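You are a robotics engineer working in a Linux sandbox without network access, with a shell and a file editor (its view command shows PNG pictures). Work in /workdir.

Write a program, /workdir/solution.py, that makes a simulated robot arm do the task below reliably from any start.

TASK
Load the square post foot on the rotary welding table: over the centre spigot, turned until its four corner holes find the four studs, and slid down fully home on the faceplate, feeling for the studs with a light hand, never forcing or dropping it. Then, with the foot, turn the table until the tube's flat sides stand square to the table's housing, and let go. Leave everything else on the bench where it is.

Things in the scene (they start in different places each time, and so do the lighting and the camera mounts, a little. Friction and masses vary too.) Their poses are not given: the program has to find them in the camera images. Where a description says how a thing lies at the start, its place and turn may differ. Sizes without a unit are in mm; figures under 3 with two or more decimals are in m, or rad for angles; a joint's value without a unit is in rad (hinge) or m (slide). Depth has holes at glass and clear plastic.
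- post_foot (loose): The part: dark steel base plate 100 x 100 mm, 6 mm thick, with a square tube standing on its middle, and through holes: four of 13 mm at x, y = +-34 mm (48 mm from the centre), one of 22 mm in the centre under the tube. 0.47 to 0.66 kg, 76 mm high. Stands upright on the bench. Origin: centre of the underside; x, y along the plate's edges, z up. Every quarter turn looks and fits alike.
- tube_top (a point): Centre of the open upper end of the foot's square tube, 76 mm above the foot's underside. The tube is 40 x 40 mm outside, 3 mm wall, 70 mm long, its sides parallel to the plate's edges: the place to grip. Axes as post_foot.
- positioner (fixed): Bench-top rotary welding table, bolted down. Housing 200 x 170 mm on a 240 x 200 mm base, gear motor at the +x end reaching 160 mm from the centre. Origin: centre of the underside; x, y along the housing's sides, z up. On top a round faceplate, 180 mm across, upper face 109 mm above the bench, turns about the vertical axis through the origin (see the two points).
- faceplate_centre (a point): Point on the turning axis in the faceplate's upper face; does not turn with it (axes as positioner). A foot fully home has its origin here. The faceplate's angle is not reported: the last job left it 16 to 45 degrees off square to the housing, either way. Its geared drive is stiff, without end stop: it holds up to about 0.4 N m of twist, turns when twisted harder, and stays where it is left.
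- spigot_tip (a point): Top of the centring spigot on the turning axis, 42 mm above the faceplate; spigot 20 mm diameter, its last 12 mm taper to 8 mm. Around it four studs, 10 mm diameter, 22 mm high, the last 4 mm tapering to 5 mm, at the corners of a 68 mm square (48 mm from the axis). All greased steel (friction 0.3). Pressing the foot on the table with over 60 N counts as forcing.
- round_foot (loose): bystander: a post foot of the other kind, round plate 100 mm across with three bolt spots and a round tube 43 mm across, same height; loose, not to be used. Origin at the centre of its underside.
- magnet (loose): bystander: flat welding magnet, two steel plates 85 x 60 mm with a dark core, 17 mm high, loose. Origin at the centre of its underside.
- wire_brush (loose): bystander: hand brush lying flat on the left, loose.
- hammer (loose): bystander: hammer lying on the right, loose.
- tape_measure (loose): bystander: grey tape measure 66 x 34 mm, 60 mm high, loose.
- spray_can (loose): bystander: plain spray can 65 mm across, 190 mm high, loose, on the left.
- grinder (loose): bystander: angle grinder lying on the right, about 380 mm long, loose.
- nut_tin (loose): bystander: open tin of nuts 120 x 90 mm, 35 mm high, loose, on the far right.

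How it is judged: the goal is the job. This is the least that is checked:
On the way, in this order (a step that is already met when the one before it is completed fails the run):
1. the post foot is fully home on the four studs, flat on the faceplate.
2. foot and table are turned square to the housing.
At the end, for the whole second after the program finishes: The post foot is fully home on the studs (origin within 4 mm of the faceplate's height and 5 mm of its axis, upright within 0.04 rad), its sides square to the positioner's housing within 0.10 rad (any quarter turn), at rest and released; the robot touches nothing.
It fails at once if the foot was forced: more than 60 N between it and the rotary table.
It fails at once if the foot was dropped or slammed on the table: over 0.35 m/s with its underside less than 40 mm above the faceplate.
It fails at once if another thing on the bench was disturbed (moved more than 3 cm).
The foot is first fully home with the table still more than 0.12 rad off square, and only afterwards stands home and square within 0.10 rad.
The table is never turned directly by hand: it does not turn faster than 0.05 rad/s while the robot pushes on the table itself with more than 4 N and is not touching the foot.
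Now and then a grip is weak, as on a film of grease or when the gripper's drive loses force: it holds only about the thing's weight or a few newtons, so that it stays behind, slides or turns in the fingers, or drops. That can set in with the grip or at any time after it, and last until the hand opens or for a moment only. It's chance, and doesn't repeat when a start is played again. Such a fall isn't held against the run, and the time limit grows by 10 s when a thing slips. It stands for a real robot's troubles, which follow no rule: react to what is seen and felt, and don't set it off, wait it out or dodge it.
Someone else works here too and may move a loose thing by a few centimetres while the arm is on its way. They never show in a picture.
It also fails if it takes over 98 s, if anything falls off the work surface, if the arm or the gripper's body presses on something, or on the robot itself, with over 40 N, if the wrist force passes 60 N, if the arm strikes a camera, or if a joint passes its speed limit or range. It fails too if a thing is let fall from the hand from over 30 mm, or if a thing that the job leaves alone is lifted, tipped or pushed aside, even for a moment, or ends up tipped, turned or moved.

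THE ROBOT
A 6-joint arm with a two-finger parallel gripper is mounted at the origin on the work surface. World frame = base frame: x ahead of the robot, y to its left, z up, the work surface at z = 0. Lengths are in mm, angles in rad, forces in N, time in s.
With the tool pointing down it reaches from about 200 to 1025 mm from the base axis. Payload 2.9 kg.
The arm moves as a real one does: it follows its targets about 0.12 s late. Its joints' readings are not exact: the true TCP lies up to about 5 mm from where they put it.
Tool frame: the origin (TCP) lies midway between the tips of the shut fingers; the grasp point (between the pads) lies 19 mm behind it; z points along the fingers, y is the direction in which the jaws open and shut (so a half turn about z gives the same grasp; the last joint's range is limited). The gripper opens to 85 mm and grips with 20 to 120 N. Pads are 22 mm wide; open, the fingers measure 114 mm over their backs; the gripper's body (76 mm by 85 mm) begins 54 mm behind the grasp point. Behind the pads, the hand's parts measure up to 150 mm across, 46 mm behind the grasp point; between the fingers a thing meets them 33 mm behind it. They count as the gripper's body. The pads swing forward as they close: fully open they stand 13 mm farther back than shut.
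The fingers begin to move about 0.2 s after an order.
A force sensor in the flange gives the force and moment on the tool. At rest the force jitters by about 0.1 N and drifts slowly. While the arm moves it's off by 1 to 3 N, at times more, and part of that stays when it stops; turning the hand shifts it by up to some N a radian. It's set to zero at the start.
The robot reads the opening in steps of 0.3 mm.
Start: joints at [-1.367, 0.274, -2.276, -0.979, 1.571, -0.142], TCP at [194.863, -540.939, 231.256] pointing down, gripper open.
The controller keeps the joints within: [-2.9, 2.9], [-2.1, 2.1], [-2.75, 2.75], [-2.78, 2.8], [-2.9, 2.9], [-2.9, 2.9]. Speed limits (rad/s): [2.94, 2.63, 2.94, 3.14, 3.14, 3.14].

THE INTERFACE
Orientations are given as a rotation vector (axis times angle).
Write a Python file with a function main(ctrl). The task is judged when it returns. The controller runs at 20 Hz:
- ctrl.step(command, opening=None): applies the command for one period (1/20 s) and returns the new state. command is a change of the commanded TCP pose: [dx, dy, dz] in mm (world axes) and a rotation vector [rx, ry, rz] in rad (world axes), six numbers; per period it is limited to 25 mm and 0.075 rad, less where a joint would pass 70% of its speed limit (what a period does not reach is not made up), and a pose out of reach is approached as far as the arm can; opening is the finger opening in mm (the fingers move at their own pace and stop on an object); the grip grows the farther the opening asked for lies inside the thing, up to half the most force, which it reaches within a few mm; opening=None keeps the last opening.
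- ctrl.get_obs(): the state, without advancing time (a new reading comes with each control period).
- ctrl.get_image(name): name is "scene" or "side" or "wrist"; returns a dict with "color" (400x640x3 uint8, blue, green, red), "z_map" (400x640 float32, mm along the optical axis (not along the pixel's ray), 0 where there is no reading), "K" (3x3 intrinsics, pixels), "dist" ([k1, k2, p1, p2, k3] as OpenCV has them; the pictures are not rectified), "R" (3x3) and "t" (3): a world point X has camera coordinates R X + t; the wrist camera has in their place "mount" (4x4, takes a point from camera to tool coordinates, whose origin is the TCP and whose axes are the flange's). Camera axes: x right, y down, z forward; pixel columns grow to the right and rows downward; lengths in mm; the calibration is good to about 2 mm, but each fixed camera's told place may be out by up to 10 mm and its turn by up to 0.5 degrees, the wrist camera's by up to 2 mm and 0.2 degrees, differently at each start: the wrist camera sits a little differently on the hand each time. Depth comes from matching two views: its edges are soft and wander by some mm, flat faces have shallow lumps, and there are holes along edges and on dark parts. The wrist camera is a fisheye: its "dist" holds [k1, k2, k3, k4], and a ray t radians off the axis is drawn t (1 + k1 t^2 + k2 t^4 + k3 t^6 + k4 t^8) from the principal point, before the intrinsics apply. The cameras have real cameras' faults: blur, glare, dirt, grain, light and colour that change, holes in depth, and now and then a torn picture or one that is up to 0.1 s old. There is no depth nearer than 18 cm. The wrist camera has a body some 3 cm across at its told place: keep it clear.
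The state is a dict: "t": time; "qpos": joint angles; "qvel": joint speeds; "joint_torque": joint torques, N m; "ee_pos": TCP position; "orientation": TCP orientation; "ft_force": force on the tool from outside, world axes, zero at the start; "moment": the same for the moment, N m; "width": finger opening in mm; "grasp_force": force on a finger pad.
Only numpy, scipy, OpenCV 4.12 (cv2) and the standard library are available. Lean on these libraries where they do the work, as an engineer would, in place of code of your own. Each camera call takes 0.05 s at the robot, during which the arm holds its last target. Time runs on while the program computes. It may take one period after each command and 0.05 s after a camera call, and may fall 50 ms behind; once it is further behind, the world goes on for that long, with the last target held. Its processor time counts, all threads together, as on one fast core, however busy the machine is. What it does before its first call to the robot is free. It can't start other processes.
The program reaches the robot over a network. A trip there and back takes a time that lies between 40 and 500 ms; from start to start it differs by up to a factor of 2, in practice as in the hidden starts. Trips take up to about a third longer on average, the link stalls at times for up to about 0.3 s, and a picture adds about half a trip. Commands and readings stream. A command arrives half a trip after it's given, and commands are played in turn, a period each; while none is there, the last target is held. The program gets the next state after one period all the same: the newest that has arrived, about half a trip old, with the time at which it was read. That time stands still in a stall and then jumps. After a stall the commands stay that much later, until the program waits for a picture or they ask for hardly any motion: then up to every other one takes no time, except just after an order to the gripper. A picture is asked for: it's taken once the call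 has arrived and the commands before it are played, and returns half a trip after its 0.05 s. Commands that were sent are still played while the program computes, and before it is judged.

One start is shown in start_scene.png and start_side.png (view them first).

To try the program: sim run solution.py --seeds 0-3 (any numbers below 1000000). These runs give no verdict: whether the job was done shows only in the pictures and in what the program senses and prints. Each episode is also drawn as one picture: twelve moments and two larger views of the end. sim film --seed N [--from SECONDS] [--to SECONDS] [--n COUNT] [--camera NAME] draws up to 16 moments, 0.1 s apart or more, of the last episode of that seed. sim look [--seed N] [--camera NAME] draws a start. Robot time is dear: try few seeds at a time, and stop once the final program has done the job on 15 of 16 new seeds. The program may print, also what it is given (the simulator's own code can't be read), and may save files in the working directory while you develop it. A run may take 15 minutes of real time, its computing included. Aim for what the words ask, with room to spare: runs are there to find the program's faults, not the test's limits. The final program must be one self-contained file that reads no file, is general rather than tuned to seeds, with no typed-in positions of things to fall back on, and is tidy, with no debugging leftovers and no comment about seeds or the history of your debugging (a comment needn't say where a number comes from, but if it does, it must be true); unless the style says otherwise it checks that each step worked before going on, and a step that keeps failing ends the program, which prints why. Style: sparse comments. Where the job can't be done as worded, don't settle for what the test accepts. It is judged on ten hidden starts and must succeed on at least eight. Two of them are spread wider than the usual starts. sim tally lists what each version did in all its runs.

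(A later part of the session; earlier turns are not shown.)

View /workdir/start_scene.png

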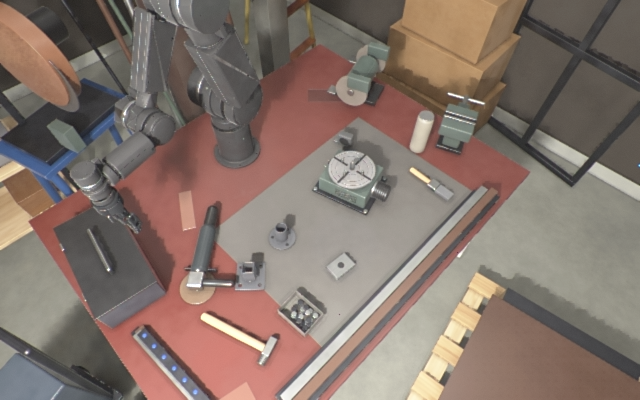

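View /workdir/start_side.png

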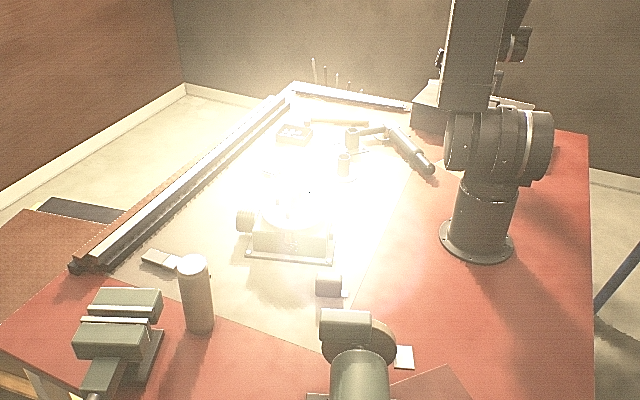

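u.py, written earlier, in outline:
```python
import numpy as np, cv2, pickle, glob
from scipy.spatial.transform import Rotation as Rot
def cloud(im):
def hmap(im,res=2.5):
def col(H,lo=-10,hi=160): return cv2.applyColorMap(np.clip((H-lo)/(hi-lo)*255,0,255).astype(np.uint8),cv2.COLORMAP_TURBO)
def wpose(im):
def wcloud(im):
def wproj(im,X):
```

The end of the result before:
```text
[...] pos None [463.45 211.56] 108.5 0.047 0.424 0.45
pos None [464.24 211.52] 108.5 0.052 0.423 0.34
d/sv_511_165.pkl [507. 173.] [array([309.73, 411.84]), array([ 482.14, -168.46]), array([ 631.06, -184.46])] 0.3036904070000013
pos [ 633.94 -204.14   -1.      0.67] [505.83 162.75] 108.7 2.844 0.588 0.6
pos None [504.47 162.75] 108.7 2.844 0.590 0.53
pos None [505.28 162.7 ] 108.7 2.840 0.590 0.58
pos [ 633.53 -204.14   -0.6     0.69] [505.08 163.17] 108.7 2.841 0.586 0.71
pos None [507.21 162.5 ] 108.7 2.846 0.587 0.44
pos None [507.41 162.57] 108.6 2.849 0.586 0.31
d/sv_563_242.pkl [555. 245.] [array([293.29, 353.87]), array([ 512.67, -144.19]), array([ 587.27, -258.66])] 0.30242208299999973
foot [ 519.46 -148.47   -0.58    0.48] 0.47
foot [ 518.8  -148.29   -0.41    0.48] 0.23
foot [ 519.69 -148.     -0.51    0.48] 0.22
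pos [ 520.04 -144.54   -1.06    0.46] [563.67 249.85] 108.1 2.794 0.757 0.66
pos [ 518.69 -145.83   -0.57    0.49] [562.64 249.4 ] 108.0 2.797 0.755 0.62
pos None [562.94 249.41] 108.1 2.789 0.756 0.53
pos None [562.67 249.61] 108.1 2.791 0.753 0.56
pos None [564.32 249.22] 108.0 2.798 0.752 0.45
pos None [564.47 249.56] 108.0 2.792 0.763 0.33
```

```bash
cd /workdir; cat > hook.py <<'E'

_main = main
def main(ctrl):
    import pickle, zlib, traceback
    class Spy:
        def __init__(s): s.log=[]; s.pics=[]; s.p=ctrl.get_obs()['ee_pos'].copy(); s.yaw=0.
        def step(s,c,opening=None):
            o=ctrl.step(c,opening); s.p=s.p+np.asarray(c)[:3]; s.yaw+=c[5]; s.log.append((s.p,s.yaw,opening,o)); return o
        def get_obs(s): return ctrl.get_obs()
        def get_image(s,n):
            im=ctrl.get_image(n); s.pics.append(dict(im,obs=ctrl.get_obs(),name=n)); return im
    spy=Spy()
    try: _main(spy)
    except Exception: print(traceback.format_exc())
    finally:
        name='d/run_%04d.pkl'%(zlib.crc32(spy.pics[0]['t'].tobytes())%10000)
        print(name,'t',ctrl.get_obs()['t']); pickle.dump(dict(log=spy.log,pics=spy.pics),open(name,'wb'))
E
cat > exp.py <<'E'

def tool_down(yaw): return Rotation.from_euler("xz", [np.pi, yaw])
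class Arm:
    def __init__(s,ctrl):
        s.ctrl=ctrl; s.obs=ctrl.get_obs(); s.p=s.obs['ee_pos'].copy(); R=Rotation.from_rotvec(s.obs['orientation']).as_matrix(); s.yaw=np.arctan2(R[1,0],R[0,0]); s.opening=85
    def step(s,dp=(0,0,0),dy=0):
        s.p=s.p+dp; s.yaw+=dy; s.obs=s.ctrl.step(np.r_[dp,0,0,dy],s.opening)
    def wait(s,t):
        for i in range(int(t*20)): s.step()
    def move(s,p,yaw,v=300,a=500):
        dp=np.array(p)-s.p; dy=yaw-s.yaw; L=norm(dp)
        n=int(20*max(1.875*L/v,np.sqrt(5.8*L/a),1.875*abs(dy)/1.2,0.3))+1; u=np.linspace(0,1,n+1)
        for k in np.diff(u**3*(10-15*u+6*u*u)): s.step(dp*k,dy*k)
    def look(s):
        s.wait(0.5); im=s.ctrl.get_image('wrist'); s.obs=s.ctrl.get_obs(); R=Rotation.from_rotvec(s.obs['orientation']).as_matrix()
        return Cloud(im,R@im['mount'][:3,:3],R@im['mount'][:3,3]+s.obs['ee_pos'])
def main(ctrl):
    np.set_printoptions(precision=2,suppress=True,linewidth=150)
    arm=Arm(ctrl); im=ctrl.get_image('scene'); c=Cloud(im,im['R'].T,-im['R'].T@im['t']); tb=spot_table(c); tubes=sorted(spot_tubes(c),key=lambda q:q[1])
    arm.move(arm.p+[0,0,30],arm.yaw)
    for q in tubes:
        y=np.arctan2(q[1],q[0]); arm.move([*(q-50*heading(y)),220],y); c=arm.look(); foot=fit_foot(c,0); print(q,foot)
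        if foot is not None: break
    y=np.arctan2(tb[1],tb[0]); arm.move([*(tb-55*heading(y)),215],y); c=arm.look()
    ax,h=fit_axis(c,tb); hy=fit_housing(c,ax); sy=fit_studs(c,ax,h); zf=h+c.bench(ax); print(ax,zf,hy,sy,arm.obs['t'])
    gy=foot[3]
    arm.opening=72
    arm.move([*(foot[:2]-30*heading(gy)),180],gy); c=arm.look(); foot=fit_foot(c,0); print(foot)
    gy+=fold(foot[3]-gy)
    arm.move([*foot[:2],115],gy); c=arm.look(); foot=fit_foot(c,0); print(foot); zb=c.bench(foot[:2])
    arm.move([*foot[:2],zb+38],gy,v=100,a=200); arm.wait(.4); arm.look()
    print('grip',arm.obs['t']); arm.opening=25; arm.wait(1.5); ctrl.get_image('wrist'); 
    print('lift',arm.obs['t']); arm.move(arm.p+[0,0,10],gy,v=30); arm.wait(.5); ctrl.get_image('wrist')
    f0=arm.obs['ft_force'].copy(); print('press',arm.obs['t']); arm.move(arm.p+[0,0,-8],gy,v=30)
    for i in range(80):
        arm.step([0,0,-.1])
        if arm.obs['ft_force'][2]-f0[2]>20: break
    arm.wait(1); arm.move([*arm.p[:2],zf+38+55],gy,v=250); iy=gy+fold(sy-gy)
    arm.move([*ax,zf+38+55],iy); arm.wait(.7); ctrl.get_image('wrist'); print('insert',arm.obs['t'],arm.obs['ee_pos'])
    f0=arm.obs['ft_force'].copy()
    for i in range(400):
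        f=arm.obs['ft_force']-f0
        if f[2]>12: break
        arm.step([*np.clip(np.sign(f[:2])*np.maximum(abs(f[:2])-2,0)*.01,-.15,.15),-.25])
    arm.wait(.5); ctrl.get_image('wrist'); print('end',arm.obs['t'],arm.obs['ee_pos'],zf+38)
    if arm.obs['ee_pos'][2]<zf+38+4:
        arm.move(arm.p+[0,0,1],iy)
        d=fold(hy-iy); n=int(abs(d)/.01)
        for i in range(n):
            f=arm.obs['ft_force']-f0
            arm.step([*np.clip(np.sign(f[:2])*np.maximum(abs(f[:2])-2,0)*.01,-.15,.15),0],d/n)
        arm.wait(.6); print('open',arm.obs['t']); arm.opening=72; arm.wait(1); arm.move(arm.p+[0,0,90],arm.yaw,v=150); arm.move(arm.p+[*(-40*heading(arm.yaw)),20],arm.yaw); c=arm.look(); print(fit_foot(c,h), fold(hy))
E
cat part1.py exp.py hook.py > dev.py; sim run dev.py --seeds 0-1
```

```text
seed 0: stopped at 39.94 s: the force at the wrist passed 60 N (39.94 s, 0.68 s of it while the program computed)
  peaks (forces smoothed over 0.04 s; joint_speed as a share of its limit): {'wrist_N': 60.83, 'joint_speed': 0.28}
  printed:
    [ 587.27 -258.66] [ 519.75 -148.68   -0.68    0.47]
    [563.09 249.52] 111.79778275059165 2.7952375426163925 0.75708848074868 8.5417
    [ 520.03 -148.94   -0.53    0.48]
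    [ 520.39 -147.87   -0.45    0.48]
    grip 16.5083
    lift 18.025
    press 19.475
    insert 27.7 [563.24 248.78 205.31]
seed 1: stopped at 40.71 s: the force at the wrist passed 60 N (40.71 s, 0.67 s of it while the program computed)
  peaks (forces smoothed over 0.04 s; joint_speed as a share of its limit): {'wrist_N': 60.62, 'joint_speed': 0.22}
  printed:
    [ 624.92 -243.07] [ 627.45 -249.21   -0.44   -0.37]
    [442.68 240.32] 110.94054848248405 0.3049935920556843 -0.6735004052045395 8.85
    [ 627.53 -249.09   -0.44   -0.37]
    [ 628.08 -248.98   -0.34   -0.38]
    grip 17.2333
    lift 18.75
    press 20.15
    insert 28.7167 [442.82 239.91 204.5 ]
seed 0 drawn, picture: /workdir/pics/film_10_0.png
seed 1 drawn, picture: /workdir/pics/film_10_1.png
2 run
```

View /workdir/pics/film_10_0.png

```bash
cd /workdir; ls -la d
```

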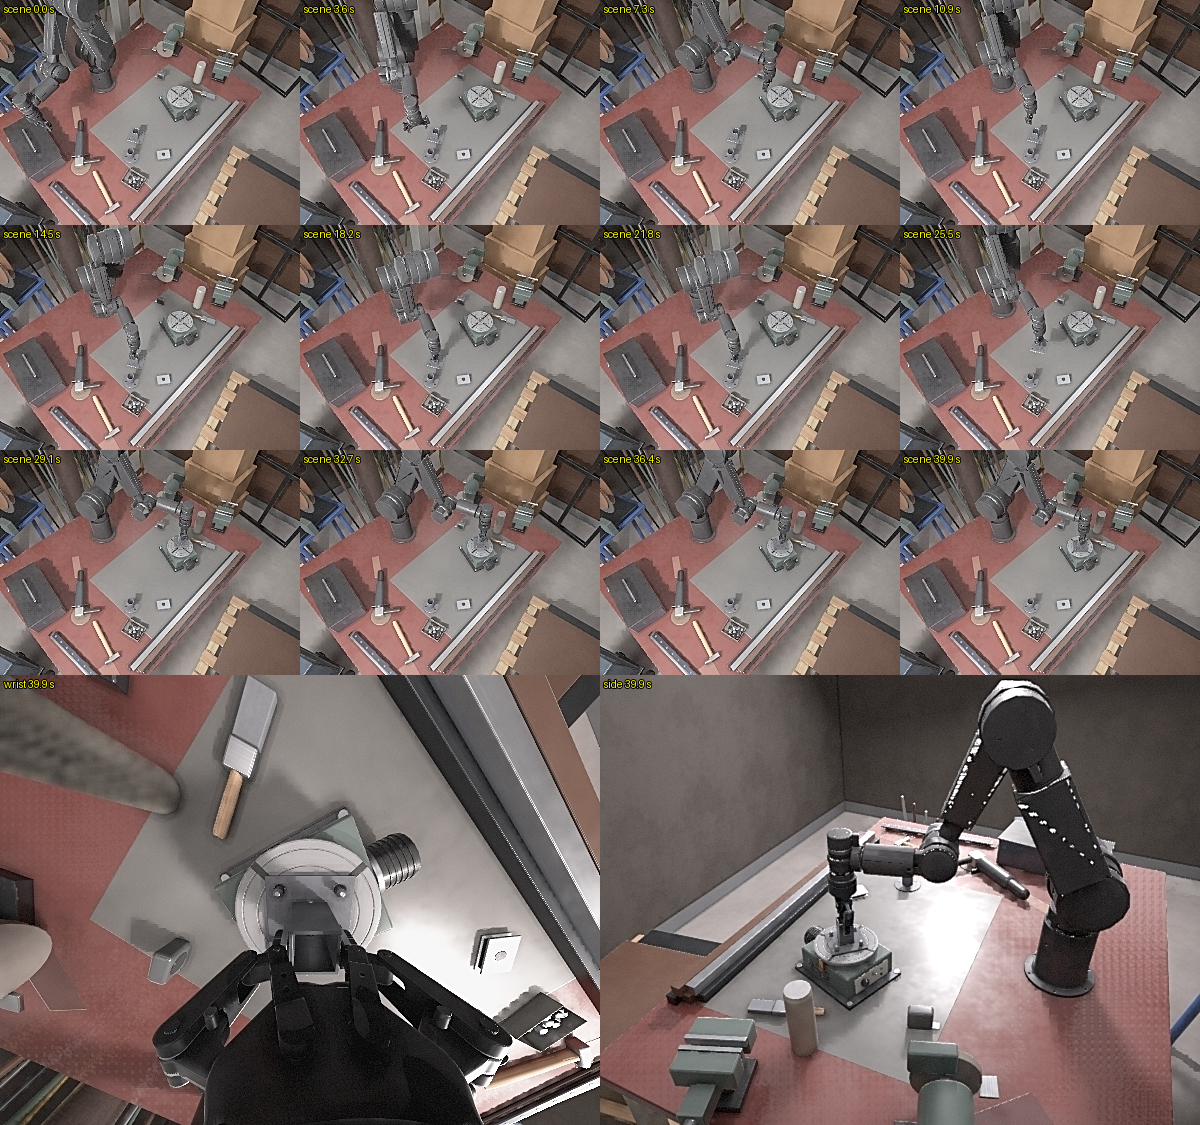

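```text
total 123076
drwxr-xr-x 2 agent agent     4096 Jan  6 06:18 .
drwxr-xr-x 4 agent agent     4096 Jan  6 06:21 ..
-rw-r--r-- 1 agent agent 16132799 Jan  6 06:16 cap0_903.pkl
-rw-r--r-- 1 agent agent 16132799 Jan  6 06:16 cap1_898.pkl
-rw-r--r-- 1 agent agent 16132799 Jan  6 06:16 cap2_902.pkl
-rw-r--r-- 1 agent agent 16132799 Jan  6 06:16 cap3_901.pkl
-rw-r--r-- 1 agent agent 18077553 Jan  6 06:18 sv_452_234.pkl
-rw-r--r-- 1 agent agent 12659661 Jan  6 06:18 sv_466_203.pkl
-rw-r--r-- 1 agent agent 12659104 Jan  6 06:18 sv_511_165.pkl
-rw-r--r-- 1 agent agent 18079781 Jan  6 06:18 sv_563_242.pkl
```

```bash
cd /workdir; cat > hook.py <<'E'

_main = main
def main(ctrl):
    import pickle, zlib, traceback
    class Spy:
        def __init__(s): s.f=None; s.p=ctrl.get_obs()['ee_pos'].copy(); s.yaw=0.
        def put(s,x):
            if s.f: pickle.dump(x,s.f); s.f.flush()
        def step(s,c,opening=None):
            o=ctrl.step(c,opening); s.p=s.p+np.asarray(c)[:3]; s.yaw+=c[5]; s.put((s.p,s.yaw,opening,o)); return o
        def get_obs(s): return ctrl.get_obs()
        def get_image(s,n):
            im=ctrl.get_image(n)
            if s.f is None:
                name='d/run_%04d.pkl'%(zlib.crc32(im['t'].tobytes())%10000); print(name); s.f=open(name,'wb')
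            s.put(dict(im,obs=ctrl.get_obs(),name=n)); return im
    try: _main(Spy())
    except Exception: print(traceback.format_exc())
E
cat >> u.py <<'E'
np.set_printoptions(precision=2,suppress=True,linewidth=170)
def load(n):
    f=open(n if isinstance(n,str) else 'd/run_%04d.pkl'%n,'rb'); log=[];pics=[]
    while 1:
        try: x=pickle.load(f)
        except Exception: break
        (pics if isinstance(x,dict) else log).append(x)
    return log,pics
def show(log,a,b,k=1):
    for p,y,op,o in [l for l in log if a<=l[3]['t']<=b][::k]:
        R=Rot.from_rotvec(o['orientation']).as_matrix()
        print('%.2f'%o['t'],p,o['ee_pos']-p,'%.3f %.3f'%(y-1.225,np.arctan2(R[1,0],R[0,0])),R[:2,2]*1000,'F',o['ft_force'],'M',o['moment'],'%.1f %.0f'%(o['width'],o['grasp_force']))
E
python3 - <<'E'
s=open('exp.py').read()
s=s.replace("arm.step([0,0,-.1])\n        if arm.obs['ft_force'][2]-f0[2]>20","arm.step([0,0,-.05])\n        if arm.obs['ft_force'][2]-f0[2]>10")
s=s.replace("if f[2]>12: break","if f[2]>5: break").replace(",-.25])",",-.25 if arm.p[2]>zf+38+3 else -.05])").replace("arm.wait(.5); ctrl.get_image('wrist'); print('end'","arm.step([0,0,.3]); arm.wait(.5); ctrl.get_image('wrist'); print('end'")
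open('exp.py','w').write(s)
E
cat part1.py exp.py hook.py > dev.py; sim run dev.py --seeds 0-1
```

```text
seed 0: ran (51.87 s, 0.73 s of it while the program computed)
  peaks (forces smoothed over 0.04 s; joint_speed as a share of its limit): {'wrist_N': 18.28, 'joint_speed': 0.28}
  printed:
    d/run_3995.pkl
    [ 587.27 -258.66] [ 519.73 -148.49   -0.5     0.48]
    [562.86 249.63] 111.79798854397033 2.7926780393495516 0.7568670481774669 8.5417
    [ 520.   -148.86   -0.49    0.48]
    [ 520.48 -148.04   -0.58    0.48]
    grip 16.5
    lift 18.0167
    press 19.4667
    insert 28.725 [562.99 248.88 205.32]
    end 43.3167 [563.08 249.67 150.45] 149.79798854397035
    open 46.8167
    [563.97 249.05 108.04  -0.36] -0.3489146142402415
seed 1: ran (52.23 s, 0.67 s of it while the program computed)
  peaks (forces smoothed over 0.04 s; joint_speed as a share of its limit): {'wrist_N': 48.43, 'joint_speed': 0.22}
  printed:
    d/run_0730.pkl
    [ 624.92 -243.07] [ 627.32 -249.1    -0.4    -0.37]
    [442.59 240.17] 110.95141599412153 0.30728300248500384 -0.6740199737219283 8.95
    [ 627.48 -249.16   -0.31   -0.37]
    [ 628.15 -248.99   -0.43   -0.37]
    grip 17.2
    lift 18.7167
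    press 20.1
    insert 29.3917 [442.74 239.76 204.49]
    end 43.1583 [443.68 238.69 150.18] 148.95141599412153
    open 47.2417
    [444.04 239.89 108.54   0.31] 0.30728300248500373
seed 0 drawn, picture: /workdir/pics/film_12_0.png
seed 1 drawn, picture: /workdir/pics/film_12_1.png
2 run
```

```bash
cd /workdir; python3 -c "
from u import *
log,pics=load(3995); show(log,16.3,24.5,2); print(); show(log,28.5,48,4)
"
```

```bash
cd /workdir; python3 -c "
from u import *
log,pics=load(730); show(log,20,25,2); print(); show(log,29,41,4);show(log,41,48.5,2)
r=[]
for n in (3995,730):
    log,pics=load(n); ims=[cv2.resize(p['color'][110:330,190:490],None,fx=2,fy=2,interpolation=cv2.INTER_CUBIC) for p in pics[-6:]]
    r+=[np.hstack(ims[:3]),np.hstack(ims[3:])]
cv2.imwrite('a.png',np.vstack(r))
"
```

View /workdir/a.png

```text
16.59 [ 520.48 -148.04   41.09] [ 0.24 -0.4   0.79] 0.481 0.481 [ 0.5  -0.23] F [-6.03 -4.42 -0.33] M [-0.15  0.2   0.06] 72.0 0
16.68 [ 520.48 -148.04   41.09] [ 0.07 -0.32  0.41] 0.481 0.481 [-0.14  0.07] F [-6.53 -4.1  -0.39] M [-0.15  0.2   0.06] 72.0 0
16.77 [ 520.48 -148.04   41.09] [-0.12 -0.23  0.02] 0.481 0.481 [-0.79  0.36] F [-6.39 -4.28 -0.53] M [-0.15  0.21  0.07] 72.0 0
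16.88 [ 520.48 -148.04   41.09] [-0.17 -0.21 -0.08] 0.481 0.481 [-0.97  0.45] F [-5.84 -4.29 -0.59] M [-0.15  0.2   0.07] 69.5 0
16.99 [ 520.48 -148.04   41.09] [-0.17 -0.21 -0.08] 0.481 0.481 [-0.97  0.45] F [-6.06 -4.39 -0.42] M [-0.15  0.2   0.05] 54.2 0
17.09 [ 520.48 -148.04   41.09] [-0.1  -0.18 -0.01] 0.481 0.481 [-0.73  0.32] F [-19.3    2.06  28.02] M [0.6  2.56 0.11] 39.4 56
17.19 [ 520.48 -148.04   41.09] [-0.08 -0.17  0.04] 0.481 0.482 [-0.56  0.24] F [-13.86  -0.84   7.79] M [0.29 1.51 0.01] 39.4 60
17.29 [ 520.48 -148.04   41.09] [-0.08 -0.18  0.03] 0.481 0.482 [-0.56  0.25] F [-13.9   -1.06   7.71] M [0.32 1.52 0.03] 39.4 60
17.39 [ 520.48 -148.04   41.09] [-0.08 -0.17  0.03] 0.481 0.482 [-0.56  0.25] F [-13.66  -0.92   7.81] M [0.31 1.52 0.01] 39.4 60
17.49 [ 520.48 -148.04   41.09] [-0.08 -0.18  0.04] 0.481 0.482 [-0.55  0.25] F [-13.91  -0.83   7.68] M [0.32 1.53 0.01] 39.4 60
17.59 [ 520.48 -148.04   41.09] [-0.08 -0.17  0.04] 0.481 0.482 [-0.56  0.25] F [-13.78  -0.56   7.65] M [ 0.32  1.54 -0.  ] 39.4 60
17.69 [ 520.48 -148.04   41.09] [-0.08 -0.17  0.03] 0.481 0.482 [-0.56  0.25] F [-13.81  -0.73   7.48] M [0.32 1.51 0.01] 39.4 60
17.79 [ 520.48 -148.04   41.09] [-0.08 -0.18  0.04] 0.481 0.482 [-0.55  0.24] F [-13.97  -0.74   7.48] M [0.32 1.53 0.02] 39.4 60
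17.89 [ 520.48 -148.04   41.09] [-0.08 -0.17  0.03] 0.481 0.482 [-0.56  0.25] F [-14.02  -0.57   7.7 ] M [0.33 1.53 0.01] 39.4 60
17.98 [ 520.48 -148.04   41.09] [-0.08 -0.17  0.03] 0.481 0.482 [-0.56  0.25] F [-14.01  -0.59   7.76] M [0.33 1.52 0.01] 39.4 60
18.37 [ 520.48 -148.04   41.13] [-0.08 -0.17 -0.01] 0.481 0.482 [-0.56  0.25] F [-14.03  -0.82   7.66] M [ 0.32  1.53 -0.  ] 39.4 60
18.38 [ 520.48 -148.04   41.93] [-0.08 -0.18 -0.81] 0.481 0.482 [-0.56  0.25] F [-14.06  -0.59   7.7 ] M [0.3  1.53 0.02] 39.4 60
18.56 [ 520.48 -148.04   44.  ] [-0.08 -0.18 -2.88] 0.481 0.482 [-0.56  0.25] F [-14.1   -0.81   7.62] M [0.31 1.51 0.01] 39.4 60
18.67 [ 520.48 -148.04   46.81] [-0.08 -0.18 -5.68] 0.481 0.482 [-0.56  0.25] F [-14.1   -0.77   7.63] M [ 0.32  1.52 -0.  ] 39.4 60
18.77 [ 520.48 -148.04   49.35] [-0.08 -0.18 -8.23] 0.481 0.482 [-0.56  0.24] F [-14.06  -0.74   7.56] M [0.33 1.51 0.  ] 39.4 60
18.86 [ 520.48 -148.04   50.8 ] [-0.14 -0.15 -9.68] 0.481 0.482 [-1.11  0.5 ] F [-5.63 -3.57  5.29] M [-0.47 -0.09  0.06] 39.4 60
18.97 [ 520.48 -148.04   51.09] [-0.79  0.14 -8.95] 0.481 0.482 [-5.32  2.44] F [-6.03 -4.37 -6.69] M [-0.15  0.23  0.06] 39.4 61
19.04 [ 520.48 -148.04   51.09] [ 0.16 -0.29 -5.59] 0.481 0.482 [-3.05  1.4 ] F [-6.07 -5.03 -5.89] M [-0.17  0.18  0.06] 39.4 61
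19.15 [ 520.48 -148.04   51.09] [ 1.99 -1.13 -0.47] 0.481 0.482 [ 2.8  -1.28] F [-6.04 -4.74 -5.47] M [-0.16  0.18  0.06] 39.4 61
19.27 [ 520.48 -148.04   51.09] [ 2.61 -1.41  1.48] 0.481 0.482 [ 4.84 -2.21] F [-5.94 -3.91 -5.7 ] M [-0.16  0.15  0.06] 39.4 61
19.36 [ 520.48 -148.04   51.09] [ 1.6  -0.95  1.  ] 0.481 0.482 [ 2.73 -1.25] F [-7.12 -4.87 -7.17] M [-0.17  0.25  0.07] 39.4 61
19.47 [ 520.48 -148.04   51.09] [ 0.58 -0.48  0.54] 0.481 0.482 [ 0.8  -0.36] F [-6.29 -4.29 -5.88] M [-0.16  0.22  0.07] 39.4 61
19.82 [ 520.48 -148.04   50.73] [ 0.13 -0.28  0.67] 0.481 0.481 [-0.17  0.08] F [-5.69 -4.09 -5.46] M [-0.15  0.18  0.08] 39.4 61
19.93 [ 520.48 -148.04   49.03] [ 0.06 -0.25  2.33] 0.481 0.481 [-0.3   0.13] F [-5.6  -3.81 -5.64] M [-0.14  0.19  0.04] 39.4 61
20.02 [ 520.48 -148.04   46.41] [ 0.06 -0.24  4.96] 0.481 0.481 [-0.31  0.14] F [-5.65 -3.93 -5.24] M [-0.15  0.18  0.06] 39.4 61
20.13 [ 520.48 -148.04   44.12] [ 0.06 -0.24  7.25] 0.481 0.482 [-0.3   0.14] F [-5.66 -3.96 -5.24] M [-0.15  0.18  0.05] 39.4 61
20.23 [ 520.48 -148.04   43.14] [ 0.61 -0.49  8.54] 0.481 0.482 [ 2.36 -1.07] F [-5.95 -4.61 -5.38] M [-0.15  0.17  0.07] 39.4 61
20.33 [ 520.48 -148.04   43.04] [ 0.38 -0.39  6.19] 0.481 0.482 [ 2.91 -1.32] F [-5.4  -4.66 -5.05] M [-0.15  0.18  0.06] 39.4 61
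20.39 [ 520.48 -148.04   42.94] [-0.55  0.04  3.58] 0.481 0.481 [ 0.07 -0.03] F [-5.55 -4.19 -4.84] M [-0.15  0.19  0.06] 39.4 61
20.52 [ 520.48 -148.04   42.84] [-1.98  0.69 -0.15] 0.481 0.482 [-4.42  2.03] F [-5.4  -4.72 -5.63] M [-0.16  0.19  0.06] 39.4 61
20.62 [ 520.48 -148.04   42.74] [-1.91  0.66 -0.16] 0.481 0.482 [-4.    1.83] F [-4.96 -4.34 -5.47] M [-0.17  0.15  0.06] 39.4 61
20.71 [ 520.48 -148.04   42.64] [-1.77  0.59  0.1 ] 0.481 0.482 [-3.38  1.55] F [-5.13 -4.09 -5.83] M [-0.15  0.17  0.06] 39.4 61
20.81 [ 520.48 -148.04   42.54] [-1.14  0.3   0.51] 0.481 0.482 [-2.05  0.94] F [-6.44 -4.38 -5.33] M [-0.13  0.19  0.06] 39.4 61
20.93 [ 520.48 -148.04   42.44] [-0.04 -0.2   1.11] 0.481 0.481 [ 0.1  -0.04] F [-6.58 -4.35 -6.27] M [-0.16  0.2   0.08] 39.4 61
21.02 [ 520.48 -148.04   42.34] [ 0.21 -0.31  1.28] 0.481 0.481 [ 0.64 -0.29] F [-6.42 -3.95 -5.52] M [-0.15  0.21  0.07] 39.4 61
21.12 [ 520.48 -148.04   42.24] [-0.06 -0.19  0.73] 0.481 0.481 [-0.3   0.14] F [-6.28 -4.18 -5.46] M [-0.13  0.2   0.06] 39.4 61
21.23 [ 520.48 -148.04   42.14] [-0.16 -0.14  0.42] 0.481 0.481 [-0.77  0.35] F [-5.99 -4.17 -5.06] M [-0.11  0.23  0.07] 39.4 61
21.32 [ 520.48 -148.04   42.04] [-0.07 -0.19  0.5 ] 0.481 0.481 [-0.54  0.25] F [-6.23 -4.11 -5.23] M [-0.13  0.2   0.07] 39.4 61
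21.42 [ 520.48 -148.04   41.94] [ 0.03 -0.23  0.64] 0.481 0.481 [-0.25  0.12] F [-6.31 -3.81 -4.85] M [-0.14  0.2   0.07] 39.4 61
21.53 [ 520.48 -148.04   41.84] [ 0.08 -0.25  0.71] 0.481 0.481 [-0.1   0.05] F [-6.37 -3.59 -4.99] M [-0.13  0.21  0.06] 39.4 61
21.59 [ 520.48 -148.04   41.74] [ 0.09 -0.26  0.76] 0.481 0.481 [-0.08  0.04] F [-6.11 -4.01 -5.35] M [-0.13  0.22  0.07] 39.4 61
21.73 [ 520.48 -148.04   41.64] [ 0.09 -0.26  0.71] 0.481 0.481 [-0.09  0.05] F [-6.08 -3.7  -5.5 ] M [-0.12  0.21  0.07] 39.4 61
21.83 [ 520.48 -148.04   41.54] [ 0.09 -0.26  0.71] 0.481 0.481 [-0.09  0.05] F [-5.98 -3.51 -5.17] M [-0.13  0.21  0.05] 39.4 61
21.93 [ 520.48 -148.04   41.44] [ 0.09 -0.26  0.71] 0.481 0.482 [-0.09  0.04] F [-6.   -3.76 -4.84] M [-0.13  0.19  0.06] 39.4 61
21.99 [ 520.48 -148.04   41.34] [ 0.1  -0.26  0.76] 0.481 0.482 [-0.08  0.04] F [-6.02 -3.81 -5.08] M [-0.12  0.21  0.08] 39.4 61
22.12 [ 520.48 -148.04   41.24] [ 0.1  -0.26  0.73] 0.481 0.482 [-0.06  0.03] F [-6.19 -3.81 -5.11] M [-0.12  0.22  0.07] 39.4 61
22.15 [ 520.48 -148.04   41.14] [ 0.1  -0.26  0.81] 0.481 0.482 [-0.07  0.03] F [-6.34 -3.6  -5.29] M [-0.13  0.2   0.06] 39.4 61
22.15 [ 520.48 -148.04   41.04] [ 0.1  -0.26  0.91] 0.481 0.482 [-0.07  0.03] F [-6.34 -3.6  -5.29] M [-0.13  0.2   0.06] 39.4 61
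22.43 [ 520.48 -148.04   40.94] [ 0.09 -0.26  0.74] 0.481 0.481 [-0.12  0.06] F [-5.89 -3.38 -5.03] M [-0.11  0.2   0.07] 39.4 61
22.53 [ 520.48 -148.04   40.84] [ 0.11 -0.26  0.82] 0.481 0.481 [-0.04  0.02] F [-5.96 -3.56 -5.17] M [-0.13  0.19  0.07] 39.4 61
22.62 [ 520.48 -148.04   40.74] [ 0.13 -0.28  0.81] 0.481 0.481 [ 0.04 -0.01] F [-6.03 -3.91 -5.27] M [-0.12  0.21  0.06] 39.4 61
22.73 [ 520.48 -148.04   40.64] [ 0.1  -0.26  0.69] 0.481 0.481 [-0.1   0.05] F [-6.12 -3.64 -5.43] M [-0.13  0.19  0.07] 39.4 61
22.83 [ 520.48 -148.04   40.54] [ 0.08 -0.25  0.67] 0.481 0.482 [-0.13  0.07] F [-5.71 -3.49 -5.23] M [-0.13  0.19  0.06] 39.4 61
22.93 [ 520.48 -148.04   40.44] [ 0.11 -0.26  0.73] 0.481 0.482 [-0.01  0.02] F [-6.07 -2.88 -3.97] M [-0.02  0.29  0.05] 39.4 61
23.02 [ 520.48 -148.04   40.34] [ 0.14 -0.27  0.81] 0.481 0.482 [ 0.16 -0.05] F [-8.06 -1.73 -0.88] M [0.17 0.62 0.04] 39.4 61
23.13 [ 520.48 -148.04   40.24] [ 0.16 -0.27  0.89] 0.481 0.482 [ 0.34 -0.13] F [-11.91   0.27   4.58] M [0.56 1.34 0.02] 39.4 62
23.22 [ 520.48 -148.04   40.24] [ 0.19 -0.28  0.88] 0.481 0.482 [ 0.51 -0.21] F [-11.43   0.38   4.67] M [ 0.47  1.2  -0.01] 39.4 62
23.32 [ 520.48 -148.04   40.24] [ 0.21 -0.29  0.86] 0.481 0.482 [ 0.7  -0.29] F [-15.88   2.47  10.14] M [ 0.89  2.03 -0.01] 39.4 63
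23.43 [ 520.48 -148.04   40.24] [ 0.22 -0.29  0.86] 0.481 0.482 [ 0.79 -0.33] F [-17.66   3.07  12.14] M [1.06 2.39 0.  ] 39.4 63
23.53 [ 520.48 -148.04   40.24] [ 0.22 -0.29  0.86] 0.481 0.482 [ 0.79 -0.33] F [-18.03   3.28  12.08] M [1.07 2.4  0.  ] 39.4 63
23.62 [ 520.48 -148.04   40.24] [ 0.22 -0.29  0.86] 0.481 0.482 [ 0.79 -0.33] F [-17.83   2.96  11.95] M [ 1.07  2.37 -0.  ] 39.4 63
23.73 [ 520.48 -148.04   40.24] [ 0.22 -0.29  0.86] 0.481 0.482 [ 0.79 -0.33] F [-18.03   3.02  12.05] M [ 1.06  2.4  -0.  ] 39.4 63
23.81 [ 520.48 -148.04   40.24] [ 0.22 -0.29  0.86] 0.481 0.482 [ 0.79 -0.33] F [-18.05   3.14  12.14] M [1.07 2.38 0.  ] 39.4 63
23.93 [ 520.48 -148.04   40.24] [ 0.22 -0.29  0.86] 0.481 0.482 [ 0.79 -0.33] F [-17.84   3.13  11.93] M [ 1.07  2.4  -0.02] 39.4 63
24.02 [ 520.48 -148.04   40.24] [ 0.22 -0.29  0.86] 0.481 0.482 [ 0.79 -0.33] F [-18.1    3.23  11.92] M [ 1.06  2.4  -0.01] 39.4 63
24.06 [ 520.48 -148.04   40.24] [ 0.22 -0.29  0.86] 0.481 0.482 [ 0.79 -0.33] F [-17.94   3.    12.  ] M [1.06 2.41 0.  ] 39.4 63
24.06 [ 520.48 -148.04   40.78] [ 0.22 -0.29  0.32] 0.481 0.482 [ 0.79 -0.33] F [-17.94   3.    12.  ] M [1.06 2.41 0.  ] 39.4 63
24.32 [ 520.48 -148.04   44.07] [ 0.22 -0.29 -2.97] 0.481 0.482 [ 0.78 -0.33] F [-17.92   3.18  11.94] M [ 1.07  2.4  -0.01] 39.4 63
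24.43 [ 520.48 -148.04   51.67] [  0.22  -0.29 -10.58] 0.481 0.482 [ 0.79 -0.33] F [-17.64   2.99  12.01] M [1.07 2.41 0.01] 39.4 63
24.50 [ 520.48 -148.04   64.05] [  0.22  -0.29 -22.96] 0.481 0.482 [ 0.78 -0.33] F [-17.91   2.91  11.99] M [ 1.07  2.39 -0.  ] 39.4 63

28.68 [562.86 249.63 204.8 ] [ 0.09 -0.76  0.54] 0.757 0.756 [-0.05 -0.01] F [-5.37 -5.74 -5.41] M [-0.2   0.16  0.09] 39.2 61
29.22 [562.86 249.63 204.05] [-0.03 -0.13  1.21] 0.757 0.757 [-0.09 -0.03] F [-5.41 -6.08 -5.78] M [-0.21  0.18  0.07] 39.2 61
29.39 [562.86 249.63 203.05] [-0.13 -0.16  1.7 ] 0.757 0.757 [-0.9  -0.26] F [-6.03 -5.8  -5.72] M [-0.21  0.19  0.08] 39.2 61
29.60 [562.86 249.63 202.05] [-0.43 -0.25  1.07] 0.757 0.757 [-3.47 -1.01] F [-6.4  -5.63 -5.93] M [-0.21  0.19  0.08] 39.2 61
29.82 [562.86 249.63 201.05] [0.58 0.05 2.06] 0.757 0.757 [-0.11 -0.03] F [-6.11 -4.7  -5.54] M [-0.17  0.21  0.08] 39.2 61
30.02 [562.86 249.63 200.05] [1.23 0.24 2.7 ] 0.757 0.757 [1.77 0.52] F [-6.04 -5.26 -5.59] M [-0.19  0.2   0.09] 39.2 61
30.15 [562.86 249.63 199.05] [1.59 0.34 3.37] 0.757 0.757 [2.65 0.78] F [-6.12 -5.63 -4.96] M [-0.19  0.19  0.08] 39.2 61
30.42 [562.86 249.63 198.05] [ 0.28 -0.04  2.13] 0.757 0.757 [0.18 0.05] F [-5.16 -5.8  -5.65] M [-0.21  0.2   0.08] 39.2 61
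30.61 [562.86 249.63 197.05] [ 0.25 -0.05  2.78] 0.757 0.757 [0.6  0.18] F [-5.08 -5.81 -5.18] M [-0.19  0.16  0.07] 39.2 61
30.82 [562.86 249.63 196.05] [ 0.01 -0.12  2.41] 0.757 0.757 [-0.07 -0.02] F [-5.6  -5.66 -4.58] M [-0.18  0.19  0.07] 39.2 61
31.01 [562.86 249.63 195.05] [-0.01 -0.12  2.43] 0.757 0.757 [-0.09 -0.03] F [-5.62 -5.74 -4.82] M [-0.2   0.19  0.07] 39.2 61
31.20 [562.86 249.63 194.05] [-0.02 -0.12  2.49] 0.757 0.757 [-0.07 -0.02] F [-5.51 -5.64 -4.8 ] M [-0.19  0.2   0.08] 39.2 61
31.41 [562.86 249.63 193.05] [-0.03 -0.13  2.44] 0.757 0.757 [-0.09 -0.03] F [-5.44 -5.58 -4.9 ] M [-0.18  0.17  0.06] 39.2 61
31.62 [562.86 249.63 192.05] [-0.03 -0.13  2.4 ] 0.757 0.757 [-0.09 -0.02] F [-6.02 -5.94 -4.83] M [-0.19  0.19  0.07] 39.2 61
31.82 [562.86 249.63 191.05] [-0.03 -0.13  2.4 ] 0.757 0.757 [-0.09 -0.02] F [-5.58 -5.63 -4.6 ] M [-0.18  0.18  0.07] 39.2 61
32.02 [562.86 249.63 190.05] [-0.03 -0.13  2.4 ] 0.757 0.757 [-0.09 -0.02] F [-5.49 -5.46 -4.59] M [-0.17  0.18  0.08] 39.2 61
32.22 [562.86 249.63 189.05] [-0.04 -0.13  2.48] 0.757 0.757 [-0.13 -0.04] F [-5.69 -5.64 -4.95] M [-0.2   0.19  0.08] 39.2 61
32.39 [562.86 249.63 188.05] [-0.02 -0.12  2.68] 0.757 0.757 [-0.04 -0.  ] F [-5.82 -5.14 -4.63] M [-0.18  0.21  0.08] 39.2 61
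32.61 [562.86 249.63 187.05] [-0.04 -0.13  2.55] 0.757 0.757 [-0.12 -0.03] F [-5.98 -6.23 -5.01] M [-0.21  0.2   0.08] 39.2 61
32.81 [562.86 249.63 186.05] [-0.03 -0.13  2.57] 0.757 0.757 [-0.09 -0.02] F [-6.25 -5.78 -4.52] M [-0.2   0.22  0.09] 39.2 61
33.01 [562.86 249.63 185.05] [-0.03 -0.13  2.57] 0.757 0.757 [-0.09 -0.02] F [-6.77 -5.76 -4.4 ] M [-0.18  0.22  0.08] 39.2 61
33.21 [562.86 249.63 184.05] [-0.03 -0.13  2.56] 0.757 0.757 [-0.1  -0.03] F [-5.73 -5.25 -4.5 ] M [-0.18  0.2   0.08] 39.2 61
33.42 [562.86 249.63 183.05] [-0.03 -0.13  2.52] 0.757 0.757 [-0.09 -0.03] F [-5.7  -5.55 -4.67] M [-0.18  0.19  0.08] 39.2 61
33.61 [562.86 249.63 182.05] [-0.03 -0.13  2.56] 0.757 0.757 [-0.09 -0.03] F [-5.66 -5.44 -5.01] M [-0.17  0.19  0.1 ] 39.2 61
33.82 [562.86 249.63 181.05] [-0.03 -0.13  2.52] 0.757 0.757 [-0.09 -0.02] F [-5.44 -5.44 -4.86] M [-0.18  0.2   0.08] 39.2 61
33.99 [562.86 249.63 180.05] [-0.03 -0.13  2.65] 0.757 0.757 [-0.09 -0.02] F [-5.83 -6.15 -5.14] M [-0.2   0.19  0.08] 39.2 61
34.20 [562.86 249.63 179.05] [-0.03 -0.13  2.61] 0.757 0.757 [-0.09 -0.02] F [-5.83 -5.62 -5.17] M [-0.19  0.2   0.07] 39.2 61
34.39 [562.86 249.63 178.05] [ 0.11 -0.45  2.65] 0.757 0.757 [-0.09 -0.02] F [-5.67 -6.03 -5.29] M [-0.2   0.17  0.07] 39.2 61
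34.62 [562.86 249.63 177.05] [ 0.18 -0.6   2.53] 0.757 0.756 [-0.08 -0.02] F [-5.84 -5.51 -4.67] M [-0.19  0.19  0.07] 39.2 61
34.81 [562.86 249.63 176.05] [ 0.18 -0.61  2.57] 0.757 0.756 [-0.07 -0.01] F [-5.48 -5.39 -4.37] M [-0.15  0.21  0.07] 39.2 61
35.01 [562.86 249.63 175.05] [ 0.18 -0.6   2.57] 0.757 0.756 [-0.08 -0.01] F [-5.53 -5.33 -5.27] M [-0.14  0.21  0.09] 39.2 61
35.22 [562.86 249.63 174.05] [ 0.18 -0.6   2.53] 0.757 0.756 [-0.08 -0.01] F [-6.07 -5.3  -5.34] M [-0.11  0.2   0.09] 39.2 61
35.40 [562.86 249.63 173.05] [ 0.18 -0.6   2.61] 0.757 0.756 [-0.08 -0.01] F [-5.92 -5.65 -5.3 ] M [-0.13  0.21  0.08] 39.2 61
35.61 [562.86 249.63 172.05] [ 0.18 -0.6   2.57] 0.757 0.756 [-0.08 -0.01] F [-6.22 -5.92 -5.07] M [-0.13  0.22  0.08] 39.2 61
35.80 [562.86 249.63 171.05] [ 0.18 -0.6   2.61] 0.757 0.756 [-0.09 -0.01] F [-6.37 -5.65 -4.97] M [-0.1   0.23  0.07] 39.2 61
36.01 [562.86 249.63 170.05] [ 0.17 -0.6   2.57] 0.757 0.756 [-0.09 -0.01] F [-6.37 -5.41 -3.94] M [-0.09  0.24  0.07] 39.2 61
36.22 [562.86 249.63 169.05] [ 0.17 -0.61  2.53] 0.757 0.756 [-0.1  -0.01] F [-5.72 -5.38 -4.25] M [-0.09  0.19  0.08] 39.2 61
36.41 [562.86 249.63 168.05] [ 0.17 -0.6   2.57] 0.757 0.756 [-0.1  -0.01] F [-6.29 -4.88 -5.25] M [-0.09  0.23  0.07] 39.2 61
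36.62 [562.86 249.63 167.05] [ 0.17 -0.6   2.52] 0.757 0.756 [-0.1  -0.01] F [-6.41 -4.7  -4.6 ] M [-0.08  0.23  0.09] 39.2 61
36.82 [562.86 249.63 166.05] [ 0.17 -0.6   2.53] 0.757 0.756 [-0.1  -0.01] F [-5.99 -5.35 -4.64] M [-0.1   0.23  0.07] 39.2 61
36.98 [562.86 249.63 165.05] [ 0.17 -0.6   2.73] 0.757 0.756 [-0.1  -0.01] F [-5.85 -4.86 -4.48] M [-0.09  0.22  0.08] 39.2 61
37.19 [562.86 249.63 164.05] [ 0.17 -0.6   2.65] 0.757 0.756 [-0.1  -0.01] F [-5.51 -5.65 -4.54] M [-0.12  0.22  0.07] 39.2 61
37.42 [562.86 249.63 163.05] [ 0.17 -0.6   2.53] 0.757 0.756 [-0.1  -0.02] F [-5.62 -5.7  -4.53] M [-0.12  0.21  0.08] 39.2 61
37.59 [562.86 249.63 162.05] [ 0.17 -0.6   2.65] 0.757 0.756 [-0.1  -0.01] F [-5.48 -5.96 -4.74] M [-0.12  0.19  0.08] 39.2 61
37.82 [562.86 249.63 161.05] [ 0.17 -0.6   2.52] 0.757 0.756 [-0.1  -0.01] F [-6.05 -5.61 -4.52] M [-0.1   0.23  0.09] 39.2 61
37.98 [562.86 249.63 160.05] [ 0.17 -0.6   2.69] 0.757 0.756 [-0.1  -0.01] F [-5.81 -5.61 -4.93] M [-0.11  0.21  0.06] 39.2 61
38.21 [562.86 249.63 159.05] [ 0.17 -0.6   2.57] 0.757 0.756 [-0.1  -0.01] F [-5.53 -6.03 -4.74] M [-0.11  0.19  0.08] 39.2 61
38.42 [562.86 249.63 158.05] [ 0.17 -0.6   2.53] 0.757 0.756 [-0.09 -0.01] F [-5.39 -5.76 -4.52] M [-0.11  0.21  0.09] 39.2 61
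38.62 [562.86 249.63 157.05] [ 0.17 -0.6   2.53] 0.757 0.756 [-0.1  -0.01] F [-5.94 -5.45 -4.99] M [-0.11  0.21  0.09] 39.2 61
38.81 [562.86 249.63 156.05] [ 0.03 -0.4   2.55] 0.757 0.757 [ 0.13 -1.  ] F [-5.6  -5.76 -5.42] M [-0.19  0.18  0.07] 39.2 61
39.01 [562.86 249.63 155.05] [ 0.01 -0.35  2.55] 0.757 0.757 [ 0.15 -0.99] F [-5.43 -5.41 -5.1 ] M [-0.17  0.2   0.07] 39.2 61
39.22 [562.86 249.63 154.05] [ 0.02 -0.35  2.52] 0.757 0.757 [ 0.18 -0.99] F [-6.37 -4.75 -5.22] M [-0.17  0.21  0.07] 39.2 61
39.42 [562.86 249.63 153.05] [ 0.02 -0.35  2.52] 0.757 0.757 [ 0.18 -0.99] F [-5.87 -5.25 -5.03] M [-0.18  0.2   0.06] 39.2 61
39.62 [562.86 249.63 152.65] [ 0.02 -0.35  1.92] 0.757 0.757 [ 0.18 -0.98] F [-5.35 -4.91 -4.36] M [-0.16  0.2   0.07] 39.2 61
39.80 [562.86 249.63 152.45] [ 0.02 -0.35  1.21] 0.757 0.757 [ 0.19 -0.98] F [-6.11 -5.1  -4.87] M [-0.16  0.19  0.07] 39.2 61
40.00 [562.86 249.63 152.25] [-0.02 -0.36  0.67] 0.757 0.757 [-0.   -1.04] F [-5.64 -4.9  -5.01] M [-0.17  0.19  0.07] 39.2 61
40.22 [562.86 249.63 152.05] [ 0.05 -0.34  0.79] 0.757 0.757 [ 0.29 -0.95] F [-5.88 -4.95 -5.1 ] M [-0.19  0.2   0.07] 39.2 61
40.42 [562.86 249.63 151.85] [ 0.03 -0.35  0.75] 0.757 0.757 [ 0.23 -0.97] F [-5.85 -4.93 -4.89] M [-0.16  0.18  0.07] 39.2 61
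40.59 [562.86 249.63 151.65] [ 0.02 -0.35  0.75] 0.757 0.757 [ 0.19 -0.98] F [-5.75 -4.78 -5.05] M [-0.16  0.19  0.07] 39.2 61
40.82 [562.86 249.63 151.45] [ 0.02 -0.35  0.73] 0.757 0.757 [ 0.19 -0.98] F [-5.63 -4.43 -4.82] M [-0.15  0.2   0.08] 39.2 61
41.01 [562.86 249.63 151.25] [ 0.01 -0.29  0.74] 0.757 0.757 [ 0.11 -0.73] F [-6.2  -4.84 -4.78] M [-0.2   0.22  0.09] 39.2 61
41.21 [562.86 249.63 151.05] [-0.07 -0.06  0.74] 0.757 0.757 [-0.19  0.29] F [-5.98 -4.92 -5.11] M [-0.16  0.2   0.06] 39.2 61
41.40 [562.86 249.63 150.85] [-0.06 -0.06  0.75] 0.757 0.757 [-0.19  0.29] F [-5.75 -5.09 -4.98] M [-0.17  0.19  0.08] 39.2 61
41.59 [562.86 249.63 150.65] [-0.06 -0.06  0.76] 0.757 0.757 [-0.18  0.29] F [-5.9  -4.84 -5.23] M [-0.15  0.19  0.07] 39.2 61
41.82 [562.86 249.63 150.45] [-0.06 -0.06  0.73] 0.757 0.757 [-0.19  0.29] F [-5.98 -4.94 -5.31] M [-0.16  0.2   0.08] 39.2 61
42.02 [562.86 249.63 150.25] [-0.07 -0.06  0.74] 0.757 0.757 [-0.19  0.3 ] F [-5.54 -4.76 -5.59] M [-0.17  0.19  0.07] 39.2 61
42.22 [562.86 249.63 150.05] [-0.06 -0.06  0.74] 0.757 0.757 [-0.19  0.29] F [-5.6  -4.81 -5.45] M [-0.17  0.19  0.08] 39.2 61
42.40 [562.86 249.63 149.85] [-0.07 -0.06  0.75] 0.757 0.757 [-0.19  0.29] F [-5.84 -5.2  -5.34] M [-0.17  0.2   0.08] 39.2 61
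42.60 [562.86 249.63 149.65] [ 0.01 -0.03  0.86] 0.757 0.757 [0.1  0.38] F [-7.04 -5.77 -2.83] M [-0.26  0.36  0.06] 39.4 61
42.82 [562.85 249.63 149.8 ] [0.14 0.01 0.68] 0.757 0.757 [0.54 0.51] F [-8.79 -5.24  1.35] M [-0.35  0.71 -0.  ] 39.4 62
43.02 [562.85 249.63 149.8 ] [0.23 0.04 0.65] 0.757 0.757 [0.87 0.6 ] F [-11.69  -5.91   6.47] M [-0.51  1.13 -0.02] 39.4 62
43.21 [562.85 249.63 149.8 ] [0.23 0.04 0.65] 0.757 0.757 [0.87 0.6 ] F [-11.51  -6.09   6.27] M [-0.5   1.14 -0.01] 39.4 62
43.67 [562.85 249.63 149.94] [0.23 0.04 0.51] 0.757 0.757 [0.87 0.6 ] F [-11.52  -6.03   6.48] M [-0.5   1.11 -0.01] 39.4 62
43.88 [562.85 249.63 150.77] [ 0.23  0.04 -0.33] 0.757 0.757 [0.86 0.6 ] F [-11.47  -6.11   6.43] M [-0.5   1.11 -0.02] 39.4 62
44.07 [562.73 249.63 150.8 ] [ 0.35  0.04 -0.35] 0.787 0.757 [0.87 0.6 ] F [-11.44  -5.91   6.39] M [-0.48  1.11 -0.03] 39.4 62
44.27 [562.56 249.63 150.8 ] [ 0.54  0.02 -0.35] 0.828 0.760 [0.89 0.57] F [-7.25 -6.03  3.24] M [-0.55  0.4  -0.1 ] 39.4 62
44.47 [562.56 249.68 150.8 ] [ 0.54  0.04 -0.33] 0.868 0.801 [0.9  0.72] F [-6.42 -0.32  1.99] M [ 0.57  0.27 -0.39] 39.4 62
44.68 [562.56 249.8  150.8 ] [ 0.54 -0.08 -0.33] 0.908 0.846 [0.91 0.72] F [-6.07 -0.66  2.51] M [ 0.62  0.18 -0.35] 39.4 62
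44.88 [562.56 249.92 150.8 ] [ 0.55 -0.2  -0.32] 0.949 0.886 [0.92 0.72] F [-4.66 -0.89  2.03] M [ 0.62  0.05 -0.35] 39.4 62
45.08 [562.56 250.04 150.8 ] [ 0.55 -0.32 -0.32] 0.989 0.926 [0.94 0.73] F [-5.02 -1.64  2.24] M [ 0.62 -0.01 -0.34] 39.4 62
45.27 [562.56 250.12 150.8 ] [ 0.56 -0.41 -0.31] 1.030 0.965 [0.95 0.73] F [-4.93 -1.    2.45] M [ 0.67 -0.03 -0.34] 39.4 62
45.48 [562.56 250.23 150.8 ] [ 0.56 -0.51 -0.31] 1.070 1.007 [0.96 0.74] F [-5.13 -1.26  3.01] M [ 0.75 -0.05 -0.34] 39.4 62
45.67 [562.56 250.33 150.8 ] [ 0.57 -0.6  -0.3 ] 1.111 1.045 [0.97 0.75] F [-4.43 -0.69  3.41] M [ 0.78 -0.1  -0.33] 39.4 62
45.88 [562.56 250.46 150.8 ] [ 0.57 -0.72 -0.3 ] 1.151 1.083 [0.98 0.76] F [-4.39 -0.52  3.83] M [ 0.85 -0.08 -0.34] 39.4 62
46.08 [562.56 250.59 150.8 ] [ 0.57 -0.86 -0.3 ] 1.192 1.122 [0.99 0.77] F [-4.08 -0.92  4.45] M [ 0.88 -0.11 -0.34] 39.4 62
46.27 [562.56 250.68 150.8 ] [ 0.57 -0.94 -0.3 ] 1.222 1.161 [0.99 0.77] F [-3.28 -0.55  4.22] M [ 0.93 -0.13 -0.34] 39.4 62
46.47 [562.56 250.68 150.8 ] [ 0.58 -0.93 -0.29] 1.222 1.199 [1.01 0.78] F [-3.05  0.01  3.47] M [ 0.96 -0.11 -0.34] 39.4 62
46.68 [562.56 250.68 150.8 ] [ 0.58 -0.93 -0.29] 1.222 1.217 [1.02 0.79] F [-3.22 -0.66  4.62] M [ 0.98 -0.17 -0.3 ] 39.4 62
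46.88 [562.56 250.68 150.8 ] [ 0.58 -0.93 -0.29] 1.222 1.218 [1.01 0.79] F [-2.96 -0.57  4.76] M [ 0.97 -0.18 -0.32] 39.4 62
47.08 [562.56 250.68 150.8 ] [ 0.58 -0.93 -0.29] 1.222 1.218 [1.01 0.79] F [-3.04 -0.7   4.78] M [ 0.98 -0.19 -0.3 ] 39.4 62
47.27 [562.56 250.68 150.8 ] [ 0.54 -1.01 -0.35] 1.222 1.219 [0.89 0.61] F [-4.82 -7.41  0.78] M [-0.25  0.15  0.07] 49.9 0
47.48 [562.56 250.68 150.8 ] [-0.11 -1.2  -1.07] 1.222 1.219 [-1.98 -0.23] F [-5.15 -7.94  0.28] M [-0.27  0.18  0.09] 72.0 0
47.68 [562.56 250.68 150.8 ] [-0.31 -1.26 -1.28] 1.222 1.221 [-2.83 -0.48] F [-4.96 -7.91  0.47] M [-0.27  0.15  0.1 ] 72.0 0
47.88 [562.56 250.68 150.87] [-0.38 -1.28 -1.43] 1.222 1.221 [-3.15 -0.57] F [-4.68 -7.81  0.3 ] M [-0.28  0.16  0.1 ] 72.0 0
```

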